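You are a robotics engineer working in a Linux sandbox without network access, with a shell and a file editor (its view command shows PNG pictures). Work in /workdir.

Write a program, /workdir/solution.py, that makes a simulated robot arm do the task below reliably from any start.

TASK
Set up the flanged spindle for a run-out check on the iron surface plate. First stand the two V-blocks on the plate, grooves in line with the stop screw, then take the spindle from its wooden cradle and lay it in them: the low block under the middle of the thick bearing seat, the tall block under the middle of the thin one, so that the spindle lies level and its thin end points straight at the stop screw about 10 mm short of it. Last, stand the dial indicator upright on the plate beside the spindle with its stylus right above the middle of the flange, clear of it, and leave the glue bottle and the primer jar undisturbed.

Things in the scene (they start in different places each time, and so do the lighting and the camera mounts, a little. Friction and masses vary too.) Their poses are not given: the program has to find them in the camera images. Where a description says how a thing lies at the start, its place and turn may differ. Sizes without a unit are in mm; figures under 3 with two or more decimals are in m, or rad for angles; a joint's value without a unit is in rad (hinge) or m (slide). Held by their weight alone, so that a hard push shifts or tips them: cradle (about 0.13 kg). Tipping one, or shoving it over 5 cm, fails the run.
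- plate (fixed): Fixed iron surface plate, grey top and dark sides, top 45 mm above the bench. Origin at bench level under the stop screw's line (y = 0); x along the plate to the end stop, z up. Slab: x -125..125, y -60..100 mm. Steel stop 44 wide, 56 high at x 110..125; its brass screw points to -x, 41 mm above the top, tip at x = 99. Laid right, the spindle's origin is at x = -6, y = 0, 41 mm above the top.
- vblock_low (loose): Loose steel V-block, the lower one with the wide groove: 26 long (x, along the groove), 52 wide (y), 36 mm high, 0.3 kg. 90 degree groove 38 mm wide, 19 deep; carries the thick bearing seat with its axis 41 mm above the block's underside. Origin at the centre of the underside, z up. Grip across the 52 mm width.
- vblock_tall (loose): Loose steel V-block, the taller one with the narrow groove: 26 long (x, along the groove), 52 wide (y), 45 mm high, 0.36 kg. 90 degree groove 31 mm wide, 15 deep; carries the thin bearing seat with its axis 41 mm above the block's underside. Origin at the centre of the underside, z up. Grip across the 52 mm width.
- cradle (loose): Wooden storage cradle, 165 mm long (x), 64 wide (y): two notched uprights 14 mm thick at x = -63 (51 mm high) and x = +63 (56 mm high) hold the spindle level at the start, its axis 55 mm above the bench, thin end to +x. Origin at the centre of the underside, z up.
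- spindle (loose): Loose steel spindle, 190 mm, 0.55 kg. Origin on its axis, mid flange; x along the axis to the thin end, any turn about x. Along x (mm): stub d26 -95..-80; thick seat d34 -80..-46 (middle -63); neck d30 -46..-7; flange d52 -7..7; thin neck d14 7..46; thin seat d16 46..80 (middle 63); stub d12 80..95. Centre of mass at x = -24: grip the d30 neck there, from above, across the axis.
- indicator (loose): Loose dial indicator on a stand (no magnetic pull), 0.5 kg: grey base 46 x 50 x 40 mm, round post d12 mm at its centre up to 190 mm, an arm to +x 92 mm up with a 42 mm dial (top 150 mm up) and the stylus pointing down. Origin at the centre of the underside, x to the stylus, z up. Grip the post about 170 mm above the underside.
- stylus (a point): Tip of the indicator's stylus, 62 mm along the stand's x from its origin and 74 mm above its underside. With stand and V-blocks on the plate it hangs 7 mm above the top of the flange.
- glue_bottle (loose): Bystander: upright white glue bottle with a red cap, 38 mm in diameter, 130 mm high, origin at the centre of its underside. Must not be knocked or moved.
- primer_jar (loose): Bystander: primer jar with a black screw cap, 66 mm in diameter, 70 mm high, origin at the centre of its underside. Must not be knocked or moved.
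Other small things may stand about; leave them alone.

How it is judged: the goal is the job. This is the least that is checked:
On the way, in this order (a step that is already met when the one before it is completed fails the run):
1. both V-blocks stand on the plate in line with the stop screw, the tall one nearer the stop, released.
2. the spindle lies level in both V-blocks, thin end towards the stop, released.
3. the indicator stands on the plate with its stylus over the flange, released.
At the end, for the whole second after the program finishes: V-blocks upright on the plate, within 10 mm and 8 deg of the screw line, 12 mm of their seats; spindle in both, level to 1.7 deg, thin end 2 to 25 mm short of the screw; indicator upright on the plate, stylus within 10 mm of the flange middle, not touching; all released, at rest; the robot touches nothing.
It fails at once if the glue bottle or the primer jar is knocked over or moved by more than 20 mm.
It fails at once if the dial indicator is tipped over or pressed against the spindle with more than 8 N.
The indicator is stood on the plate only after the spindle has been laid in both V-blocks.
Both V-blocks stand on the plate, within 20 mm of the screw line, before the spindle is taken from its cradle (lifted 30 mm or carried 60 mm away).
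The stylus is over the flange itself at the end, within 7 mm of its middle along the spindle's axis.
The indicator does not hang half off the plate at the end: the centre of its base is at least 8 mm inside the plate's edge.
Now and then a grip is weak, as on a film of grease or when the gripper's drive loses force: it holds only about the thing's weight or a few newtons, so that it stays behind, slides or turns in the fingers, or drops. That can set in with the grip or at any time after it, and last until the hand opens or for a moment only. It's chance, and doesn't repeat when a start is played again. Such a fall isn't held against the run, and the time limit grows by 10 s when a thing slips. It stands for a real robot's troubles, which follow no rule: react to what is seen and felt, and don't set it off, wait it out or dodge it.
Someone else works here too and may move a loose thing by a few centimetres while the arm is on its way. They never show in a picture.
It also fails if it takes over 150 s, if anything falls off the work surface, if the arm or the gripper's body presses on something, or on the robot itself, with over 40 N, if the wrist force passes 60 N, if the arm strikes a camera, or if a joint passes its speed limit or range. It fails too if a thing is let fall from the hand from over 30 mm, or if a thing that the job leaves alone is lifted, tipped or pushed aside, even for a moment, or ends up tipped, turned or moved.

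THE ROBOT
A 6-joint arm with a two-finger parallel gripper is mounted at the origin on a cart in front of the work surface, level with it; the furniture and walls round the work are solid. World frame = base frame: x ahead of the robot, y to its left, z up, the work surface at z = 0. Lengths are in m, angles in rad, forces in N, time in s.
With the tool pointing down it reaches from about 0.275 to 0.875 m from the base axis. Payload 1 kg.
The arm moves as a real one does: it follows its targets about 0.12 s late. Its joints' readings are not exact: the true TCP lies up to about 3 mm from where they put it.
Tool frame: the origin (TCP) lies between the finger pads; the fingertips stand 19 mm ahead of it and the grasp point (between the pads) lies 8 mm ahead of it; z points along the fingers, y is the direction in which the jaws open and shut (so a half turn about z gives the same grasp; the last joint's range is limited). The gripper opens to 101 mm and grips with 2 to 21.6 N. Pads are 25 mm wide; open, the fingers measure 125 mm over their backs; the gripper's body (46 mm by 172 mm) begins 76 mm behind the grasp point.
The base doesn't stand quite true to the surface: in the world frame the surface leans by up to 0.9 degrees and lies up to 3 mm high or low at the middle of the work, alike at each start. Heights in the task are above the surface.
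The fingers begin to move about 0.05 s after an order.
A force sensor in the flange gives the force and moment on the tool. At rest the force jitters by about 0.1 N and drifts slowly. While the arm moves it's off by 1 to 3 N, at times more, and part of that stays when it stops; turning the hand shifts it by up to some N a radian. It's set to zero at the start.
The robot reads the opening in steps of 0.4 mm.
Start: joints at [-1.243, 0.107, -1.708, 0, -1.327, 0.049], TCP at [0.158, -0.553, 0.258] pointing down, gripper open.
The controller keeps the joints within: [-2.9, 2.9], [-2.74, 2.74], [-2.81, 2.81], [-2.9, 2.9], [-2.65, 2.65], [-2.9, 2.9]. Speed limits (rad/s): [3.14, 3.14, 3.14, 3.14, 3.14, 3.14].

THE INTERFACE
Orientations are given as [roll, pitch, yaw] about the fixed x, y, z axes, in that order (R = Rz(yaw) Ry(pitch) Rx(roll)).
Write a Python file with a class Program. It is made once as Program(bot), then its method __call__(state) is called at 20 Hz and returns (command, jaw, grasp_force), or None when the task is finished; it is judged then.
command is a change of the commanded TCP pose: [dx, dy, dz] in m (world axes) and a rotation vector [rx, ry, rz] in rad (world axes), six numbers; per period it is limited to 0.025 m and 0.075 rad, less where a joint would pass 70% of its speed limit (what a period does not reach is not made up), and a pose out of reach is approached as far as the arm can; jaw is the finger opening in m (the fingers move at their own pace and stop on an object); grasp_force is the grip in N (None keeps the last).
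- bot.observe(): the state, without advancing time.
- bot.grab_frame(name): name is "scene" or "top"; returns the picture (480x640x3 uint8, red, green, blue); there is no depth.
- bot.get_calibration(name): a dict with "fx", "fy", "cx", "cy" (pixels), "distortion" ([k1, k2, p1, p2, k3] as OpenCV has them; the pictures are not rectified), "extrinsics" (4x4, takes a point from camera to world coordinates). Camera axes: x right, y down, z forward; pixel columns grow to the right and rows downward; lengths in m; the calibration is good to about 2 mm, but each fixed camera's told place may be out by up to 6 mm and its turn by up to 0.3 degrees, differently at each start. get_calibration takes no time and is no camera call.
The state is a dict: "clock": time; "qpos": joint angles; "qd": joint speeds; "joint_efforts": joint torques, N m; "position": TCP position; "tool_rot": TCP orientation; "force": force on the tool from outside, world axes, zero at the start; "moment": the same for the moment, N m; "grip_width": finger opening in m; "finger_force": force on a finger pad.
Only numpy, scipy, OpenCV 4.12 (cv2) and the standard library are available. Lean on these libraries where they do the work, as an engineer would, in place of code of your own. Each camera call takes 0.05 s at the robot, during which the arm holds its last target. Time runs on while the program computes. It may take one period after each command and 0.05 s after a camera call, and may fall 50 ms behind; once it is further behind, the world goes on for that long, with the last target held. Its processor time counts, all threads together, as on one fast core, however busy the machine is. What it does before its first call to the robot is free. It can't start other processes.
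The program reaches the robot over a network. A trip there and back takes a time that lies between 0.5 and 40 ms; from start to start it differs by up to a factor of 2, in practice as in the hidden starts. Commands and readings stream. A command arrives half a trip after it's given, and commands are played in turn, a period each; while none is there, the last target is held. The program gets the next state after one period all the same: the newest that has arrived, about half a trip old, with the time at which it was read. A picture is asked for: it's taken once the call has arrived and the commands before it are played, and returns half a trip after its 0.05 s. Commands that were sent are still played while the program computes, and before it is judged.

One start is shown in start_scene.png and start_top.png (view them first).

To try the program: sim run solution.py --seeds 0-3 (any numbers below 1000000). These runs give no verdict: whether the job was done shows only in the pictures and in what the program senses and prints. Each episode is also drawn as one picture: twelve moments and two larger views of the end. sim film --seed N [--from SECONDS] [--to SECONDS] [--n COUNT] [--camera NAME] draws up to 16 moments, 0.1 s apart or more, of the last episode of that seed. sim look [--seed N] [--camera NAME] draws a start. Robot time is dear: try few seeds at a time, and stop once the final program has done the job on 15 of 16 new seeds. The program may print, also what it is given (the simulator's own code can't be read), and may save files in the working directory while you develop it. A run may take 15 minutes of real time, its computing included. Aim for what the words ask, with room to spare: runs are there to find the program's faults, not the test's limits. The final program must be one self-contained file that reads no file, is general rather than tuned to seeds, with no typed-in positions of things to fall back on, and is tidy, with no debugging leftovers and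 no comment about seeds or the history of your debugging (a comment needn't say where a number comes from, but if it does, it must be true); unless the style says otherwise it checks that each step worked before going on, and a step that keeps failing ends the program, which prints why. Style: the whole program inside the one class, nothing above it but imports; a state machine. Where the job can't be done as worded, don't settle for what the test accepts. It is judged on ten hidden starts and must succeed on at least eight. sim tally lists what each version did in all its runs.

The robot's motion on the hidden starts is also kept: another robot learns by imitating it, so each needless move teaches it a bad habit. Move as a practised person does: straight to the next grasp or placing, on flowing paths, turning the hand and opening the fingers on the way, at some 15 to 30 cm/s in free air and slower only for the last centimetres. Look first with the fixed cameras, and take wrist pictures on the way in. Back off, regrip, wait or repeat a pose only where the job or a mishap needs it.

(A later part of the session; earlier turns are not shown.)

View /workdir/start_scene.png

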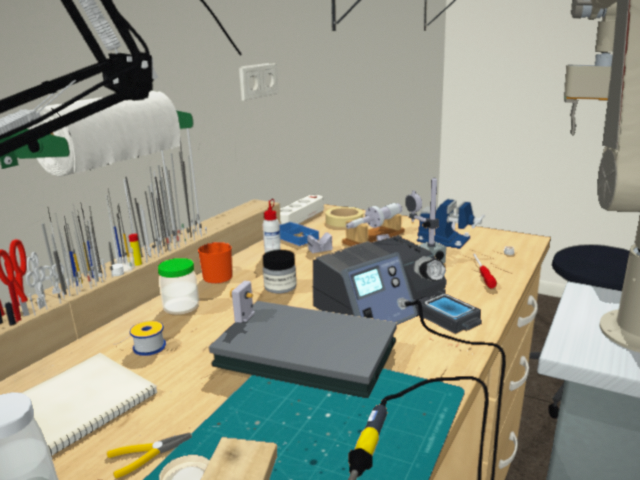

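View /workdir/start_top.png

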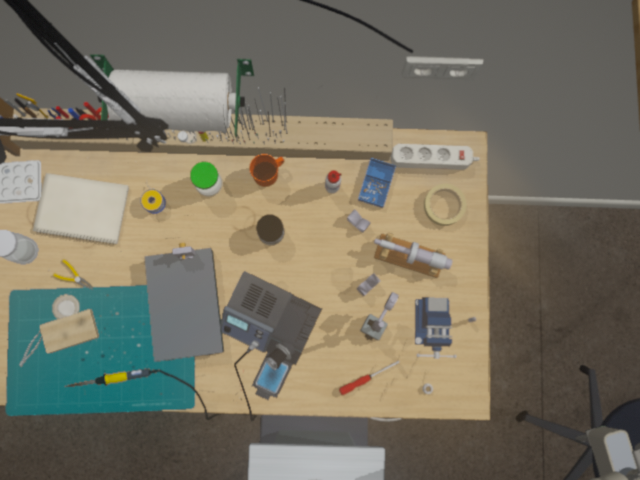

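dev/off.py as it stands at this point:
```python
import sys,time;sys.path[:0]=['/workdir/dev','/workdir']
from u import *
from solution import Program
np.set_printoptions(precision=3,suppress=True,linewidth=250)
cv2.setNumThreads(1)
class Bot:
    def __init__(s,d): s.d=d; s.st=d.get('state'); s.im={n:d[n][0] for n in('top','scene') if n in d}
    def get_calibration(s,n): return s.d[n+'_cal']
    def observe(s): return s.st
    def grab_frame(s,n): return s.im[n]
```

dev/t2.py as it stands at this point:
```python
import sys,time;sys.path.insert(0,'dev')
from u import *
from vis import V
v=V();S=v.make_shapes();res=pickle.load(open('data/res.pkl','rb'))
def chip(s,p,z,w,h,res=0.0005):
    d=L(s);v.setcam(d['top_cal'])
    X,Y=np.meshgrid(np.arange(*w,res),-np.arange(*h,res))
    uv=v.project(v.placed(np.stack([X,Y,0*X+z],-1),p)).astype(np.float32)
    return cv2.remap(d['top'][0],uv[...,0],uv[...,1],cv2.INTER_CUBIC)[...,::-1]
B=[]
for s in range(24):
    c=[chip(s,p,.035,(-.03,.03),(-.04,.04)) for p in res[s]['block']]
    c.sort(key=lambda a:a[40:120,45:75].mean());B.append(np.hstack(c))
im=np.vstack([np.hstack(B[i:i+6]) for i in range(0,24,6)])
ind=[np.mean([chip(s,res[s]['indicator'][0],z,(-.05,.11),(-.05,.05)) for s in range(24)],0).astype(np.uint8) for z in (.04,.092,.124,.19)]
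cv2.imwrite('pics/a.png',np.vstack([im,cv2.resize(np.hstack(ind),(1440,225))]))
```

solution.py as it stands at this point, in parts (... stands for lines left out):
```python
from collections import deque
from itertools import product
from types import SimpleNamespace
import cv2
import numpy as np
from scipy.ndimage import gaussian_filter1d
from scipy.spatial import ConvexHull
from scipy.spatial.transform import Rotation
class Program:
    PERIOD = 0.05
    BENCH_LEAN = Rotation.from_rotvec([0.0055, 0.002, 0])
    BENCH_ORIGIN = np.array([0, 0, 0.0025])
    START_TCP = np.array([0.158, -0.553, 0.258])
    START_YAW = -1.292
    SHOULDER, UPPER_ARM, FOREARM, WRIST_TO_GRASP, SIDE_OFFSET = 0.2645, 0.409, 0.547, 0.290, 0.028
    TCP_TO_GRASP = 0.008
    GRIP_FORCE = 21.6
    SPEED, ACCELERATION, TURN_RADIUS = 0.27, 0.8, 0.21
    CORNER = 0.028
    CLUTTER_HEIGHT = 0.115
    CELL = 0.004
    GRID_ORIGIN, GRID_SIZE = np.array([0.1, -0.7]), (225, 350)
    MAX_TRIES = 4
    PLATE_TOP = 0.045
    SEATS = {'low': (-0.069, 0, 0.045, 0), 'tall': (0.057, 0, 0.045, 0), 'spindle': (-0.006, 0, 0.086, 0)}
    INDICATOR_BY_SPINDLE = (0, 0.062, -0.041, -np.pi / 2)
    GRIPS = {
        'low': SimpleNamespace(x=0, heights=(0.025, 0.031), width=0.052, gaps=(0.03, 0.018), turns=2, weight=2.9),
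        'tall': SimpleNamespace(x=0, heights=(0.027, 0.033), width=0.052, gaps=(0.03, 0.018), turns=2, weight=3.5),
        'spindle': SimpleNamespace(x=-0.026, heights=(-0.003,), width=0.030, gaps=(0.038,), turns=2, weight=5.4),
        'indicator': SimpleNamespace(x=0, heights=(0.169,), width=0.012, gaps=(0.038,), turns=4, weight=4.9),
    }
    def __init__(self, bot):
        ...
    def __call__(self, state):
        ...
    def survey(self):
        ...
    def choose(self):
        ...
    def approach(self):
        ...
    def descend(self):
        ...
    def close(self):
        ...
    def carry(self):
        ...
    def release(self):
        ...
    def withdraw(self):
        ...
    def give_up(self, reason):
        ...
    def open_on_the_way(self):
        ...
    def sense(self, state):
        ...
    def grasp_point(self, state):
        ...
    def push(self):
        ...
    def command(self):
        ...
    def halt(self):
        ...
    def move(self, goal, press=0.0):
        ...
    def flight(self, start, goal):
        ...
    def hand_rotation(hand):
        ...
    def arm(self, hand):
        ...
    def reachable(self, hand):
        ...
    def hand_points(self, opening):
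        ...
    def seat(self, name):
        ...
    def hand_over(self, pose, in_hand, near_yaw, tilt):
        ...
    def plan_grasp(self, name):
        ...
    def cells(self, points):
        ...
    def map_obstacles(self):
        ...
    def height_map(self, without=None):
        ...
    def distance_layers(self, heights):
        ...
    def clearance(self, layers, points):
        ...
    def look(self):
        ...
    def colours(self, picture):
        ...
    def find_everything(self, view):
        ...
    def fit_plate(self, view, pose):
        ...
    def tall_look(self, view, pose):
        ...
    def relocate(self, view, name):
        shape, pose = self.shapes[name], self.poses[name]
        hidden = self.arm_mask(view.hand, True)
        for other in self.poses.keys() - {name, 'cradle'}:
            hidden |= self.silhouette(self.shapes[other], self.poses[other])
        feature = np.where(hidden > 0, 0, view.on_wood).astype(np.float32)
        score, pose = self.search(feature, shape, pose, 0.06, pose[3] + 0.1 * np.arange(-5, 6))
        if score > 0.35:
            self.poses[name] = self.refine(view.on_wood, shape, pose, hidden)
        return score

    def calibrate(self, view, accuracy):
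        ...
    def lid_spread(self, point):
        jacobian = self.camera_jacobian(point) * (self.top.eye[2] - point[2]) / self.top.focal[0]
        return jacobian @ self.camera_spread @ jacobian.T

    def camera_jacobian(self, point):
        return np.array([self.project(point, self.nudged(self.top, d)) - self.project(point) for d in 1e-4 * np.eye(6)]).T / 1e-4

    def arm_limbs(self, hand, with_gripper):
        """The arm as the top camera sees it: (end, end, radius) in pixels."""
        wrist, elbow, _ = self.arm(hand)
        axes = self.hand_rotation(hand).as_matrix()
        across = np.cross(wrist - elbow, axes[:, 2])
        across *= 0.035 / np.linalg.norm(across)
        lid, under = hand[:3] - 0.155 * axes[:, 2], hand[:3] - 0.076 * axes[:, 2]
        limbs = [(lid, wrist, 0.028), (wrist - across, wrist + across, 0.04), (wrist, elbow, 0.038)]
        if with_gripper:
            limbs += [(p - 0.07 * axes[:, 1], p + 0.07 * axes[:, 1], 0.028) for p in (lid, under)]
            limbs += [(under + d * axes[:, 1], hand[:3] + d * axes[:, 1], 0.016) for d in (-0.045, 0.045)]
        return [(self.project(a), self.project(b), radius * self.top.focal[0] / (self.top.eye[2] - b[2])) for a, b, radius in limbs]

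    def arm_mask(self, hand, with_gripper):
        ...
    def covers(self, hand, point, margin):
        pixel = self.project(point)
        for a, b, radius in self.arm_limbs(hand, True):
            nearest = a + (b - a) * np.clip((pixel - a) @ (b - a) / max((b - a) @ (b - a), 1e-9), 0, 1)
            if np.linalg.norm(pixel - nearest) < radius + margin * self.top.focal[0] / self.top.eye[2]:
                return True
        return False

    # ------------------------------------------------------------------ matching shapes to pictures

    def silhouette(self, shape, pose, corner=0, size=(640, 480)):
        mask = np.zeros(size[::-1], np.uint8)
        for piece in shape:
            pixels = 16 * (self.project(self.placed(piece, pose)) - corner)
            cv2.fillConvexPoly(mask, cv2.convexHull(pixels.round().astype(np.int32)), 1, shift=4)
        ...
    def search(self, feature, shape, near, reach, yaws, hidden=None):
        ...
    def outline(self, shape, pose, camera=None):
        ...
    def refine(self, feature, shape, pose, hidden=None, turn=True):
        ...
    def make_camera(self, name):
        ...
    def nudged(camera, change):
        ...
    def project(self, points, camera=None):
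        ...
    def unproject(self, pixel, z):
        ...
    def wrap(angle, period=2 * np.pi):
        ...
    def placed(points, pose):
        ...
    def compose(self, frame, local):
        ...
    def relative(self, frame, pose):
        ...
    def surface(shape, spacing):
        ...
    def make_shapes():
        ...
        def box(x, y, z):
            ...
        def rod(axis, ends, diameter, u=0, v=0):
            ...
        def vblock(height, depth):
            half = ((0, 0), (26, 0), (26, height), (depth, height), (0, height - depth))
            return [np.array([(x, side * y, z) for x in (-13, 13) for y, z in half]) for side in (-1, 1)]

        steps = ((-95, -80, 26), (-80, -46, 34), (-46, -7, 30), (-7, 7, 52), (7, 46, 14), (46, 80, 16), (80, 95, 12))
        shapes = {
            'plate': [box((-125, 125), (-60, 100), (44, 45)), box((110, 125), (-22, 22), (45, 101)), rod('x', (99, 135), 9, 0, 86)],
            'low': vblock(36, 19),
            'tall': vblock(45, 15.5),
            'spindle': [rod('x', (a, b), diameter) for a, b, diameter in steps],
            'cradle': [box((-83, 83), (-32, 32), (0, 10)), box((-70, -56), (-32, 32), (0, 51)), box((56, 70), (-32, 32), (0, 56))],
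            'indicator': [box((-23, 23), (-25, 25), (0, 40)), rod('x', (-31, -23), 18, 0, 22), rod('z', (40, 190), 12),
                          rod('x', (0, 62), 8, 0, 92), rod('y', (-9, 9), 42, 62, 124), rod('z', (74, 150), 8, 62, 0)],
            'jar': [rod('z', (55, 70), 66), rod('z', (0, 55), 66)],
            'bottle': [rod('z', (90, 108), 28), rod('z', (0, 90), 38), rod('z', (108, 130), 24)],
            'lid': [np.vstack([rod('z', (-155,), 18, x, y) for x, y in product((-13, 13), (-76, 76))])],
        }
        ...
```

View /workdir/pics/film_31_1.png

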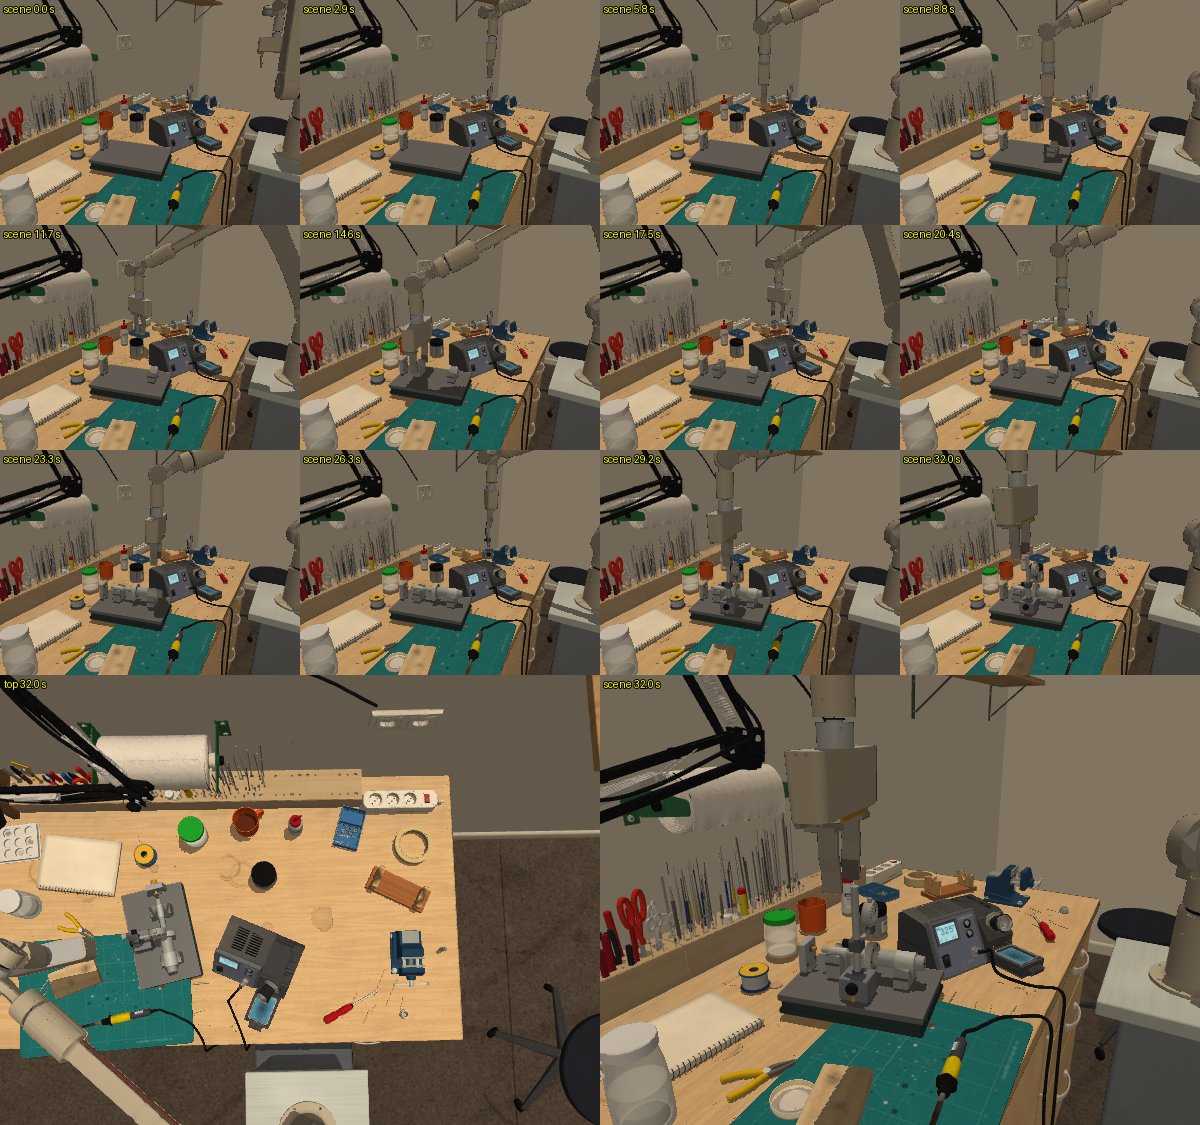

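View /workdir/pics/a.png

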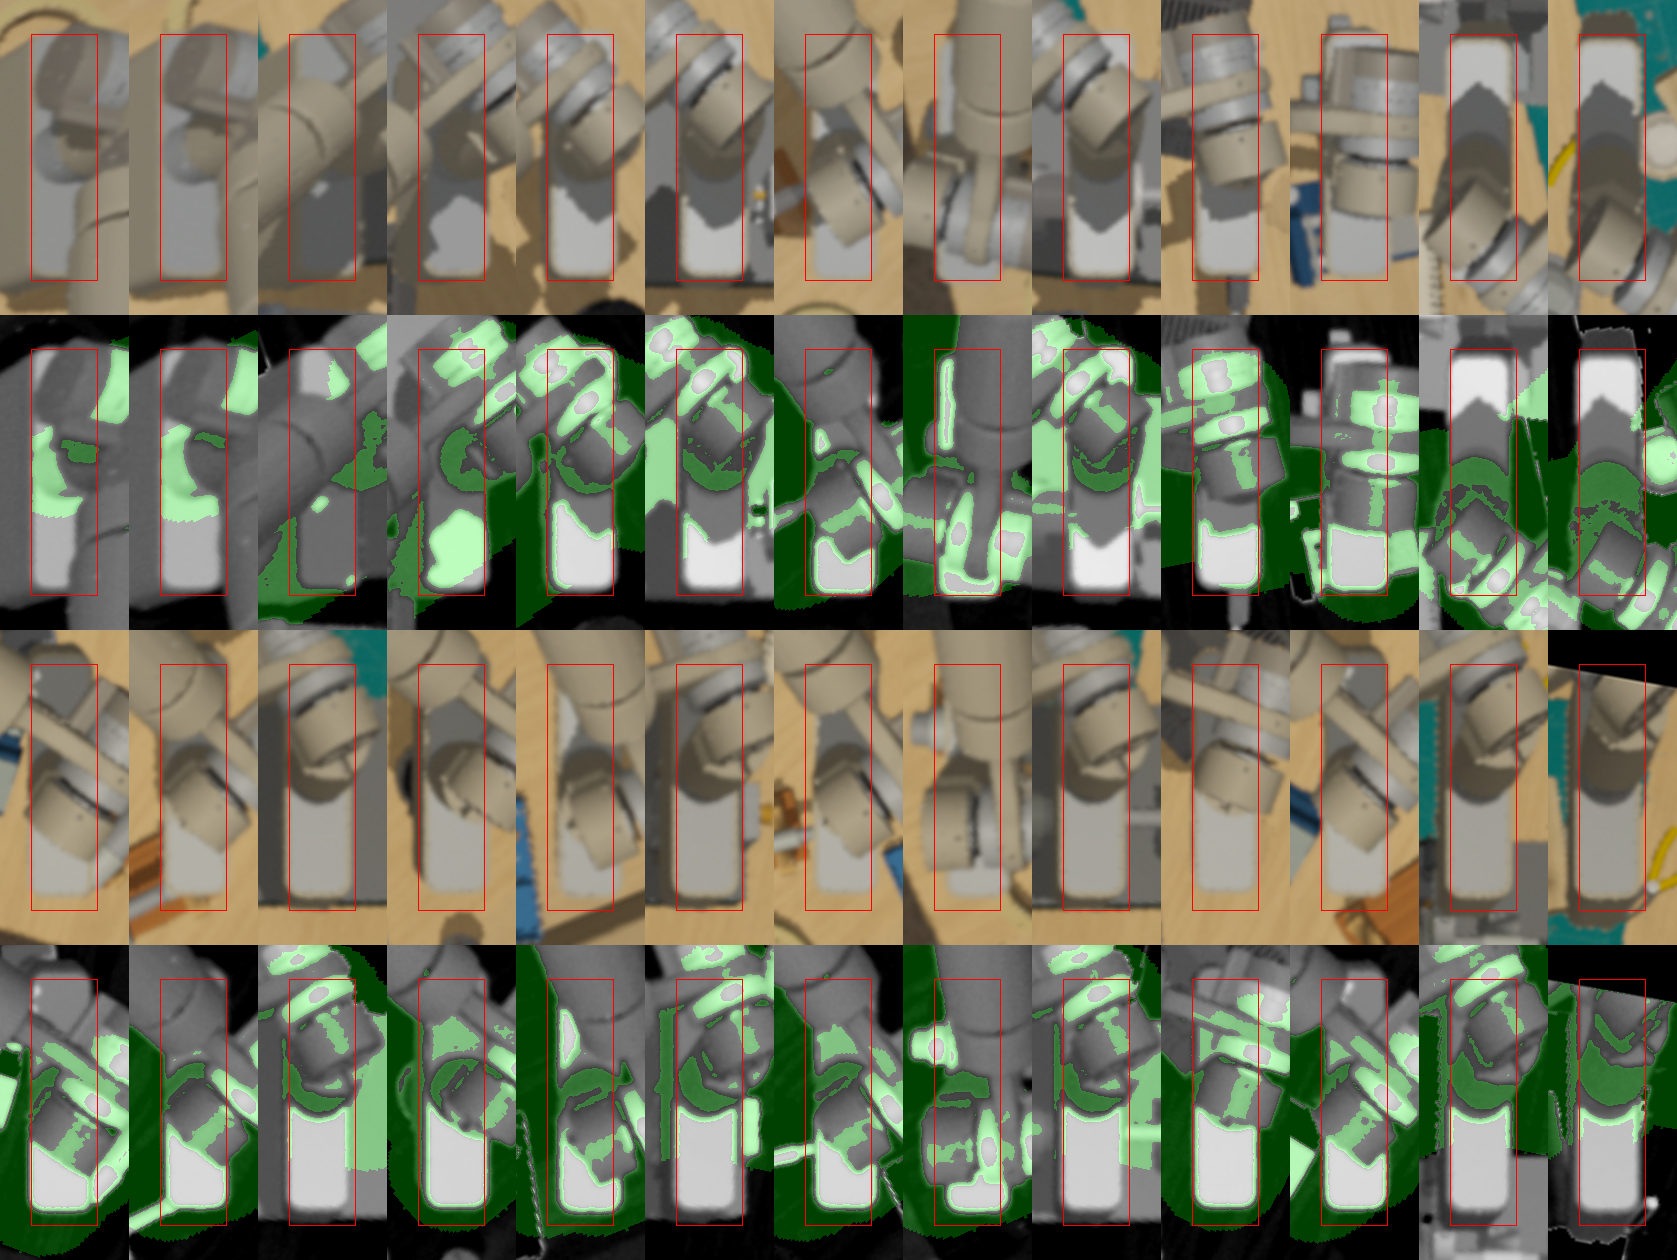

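```bash
cd /workdir; python3 - <<'E'
s=open('solution.py').read()
a=s.index("    def arm_limbs");b=s.index("    # ------------------------------------------------------------------ matching")
s=s[:a]+'''    def arm_shape(self, hand, with_gripper=True):
        """The arm's convex pieces on the bench, for what it hides from the cameras."""
        wrist, elbow, _ = self.arm(hand)
        rotation = self.hand_rotation(hand)
        back = (elbow - wrist) / np.linalg.norm(elbow - wrist)
        left = np.cross(rotation.apply([0, 0, 1]), -back)
        left /= -np.linalg.norm(left)
        forearm = np.array([back, left, np.cross(back, left)])
        gripper = self.shapes['gripper'] if with_gripper else self.shapes['gripper'][:1]
        return [wrist + piece @ forearm for piece in self.shapes['forearm']] + [hand[:3] + rotation.apply(piece) for piece in gripper]

    def arm_mask(self, hand, with_gripper=True):
        return self.silhouette(self.arm_shape(hand, with_gripper), np.zeros(4))

    def covers(self, hand, point, margin):
        """Whether the arm comes within margin of hiding the point from the top camera."""
        hulls = (cv2.convexHull(self.project(piece).astype(np.float32)) for piece in self.arm_shape(hand))
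        gap = -max(cv2.pointPolygonTest(hull, self.project(point), True) for hull in hulls)
        return gap < margin * self.top.focal[0] / self.top.eye[2]

'''+s[b:]
s=s.replace("""            'lid': [np.vstack([rod('z', (-155,), 18, x, y) for x, y in product((-13, 13), (-76, 76))])],
""","""            'lid': [np.vstack([rod('z', (-155,), 16, x, y) for x, y in product((-13, 13), (-75.5, 75.5))])],
            'gripper': [rod('z', (-290, -155), 52), box((-23, 23), (-86, 86), (-155, -76)),
                        box((-13, 13), (-55, -30), (-76, 11)), box((-13, 13), (30, 55), (-76, 11))],
            'forearm': [rod('y', (-26, 80), 58), box((0, 85), (18, 40), (-22, 22)), rod('x', (80, 210), 66, 28, 0), rod('x', (210, 560), 46, 28, 0)],
""")
s=s.replace("self.arm_mask(view.hand, True)","self.arm_mask(view.hand)")
open('solution.py','w').write(s)
E
cat > dev/arm.py <<'E'
from off import *
ims=[]
for sd in (0,1):
    d=L(sd,'r');b=Bot(d);p=Program(b)
    for s in [x for x in d['shots'][1:] if x['cam']=='top'][:12:2]:
        it=iter([s['before'],s['state']]);b.observe=lambda:next(it);b.im={'top':s['im']}
        v=p.look();p.top=d['shots'][-1]['top'];c=p.project(p.arm(v.hand)[0]).round()+[0,25]
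        im=cv2.resize(cv2.getRectSubPix(s['im'],(141,141),tuple(c)),None,fx=3,fy=3,interpolation=cv2.INTER_CUBIC)[...,::-1].copy()
        for pc in p.arm_shape(v.hand): cv2.polylines(im,[cv2.convexHull(((p.project(pc)-c+70.5)*3).astype(np.int32))],True,(0,0,255))
        ims.append(im)
cv2.imwrite('pics/a.png',np.vstack([np.hstack(ims[i:i+4]) for i in (0,4,8)]))
E
python3 dev/arm.py
cat > dev/plate.py <<'E'
from off import *
rows=[]
for sd in sys.argv[1:]:
    d=L(sd,'r');p=Program(Bot(d));pl=d['shots'][1]['poses']['plate'];sh=d['shots']
    idx=[i for i,s in enumerate(sh) if s['cam']=='scene'][-4:];r1=[];r2=[]
    for i in idx:
        c=p.project(p.placed(np.array([0,.02,.07]),pl),p.scene).round()
        r2.append(cv2.resize(cv2.getRectSubPix(sh[i]['im'],(180,130),tuple(c)),None,fx=2.5,fy=2.5,interpolation=cv2.INTER_CUBIC))
        c=p.project(p.placed(np.array([0,.02,.07]),pl)).round()
        r1.append(cv2.resize(np.rot90(cv2.getRectSubPix(sh[i-1]['im'],(80,120),tuple(c))),(450,300),interpolation=cv2.INTER_CUBIC))
    rows+=[np.hstack(r1),np.hstack(r2)]
cv2.imwrite('pics/b.png',np.vstack(rows)[...,::-1])
E
python3 dev/plate.py 0 1
```

View /workdir/pics/a.png

View /workdir/pics/b.png

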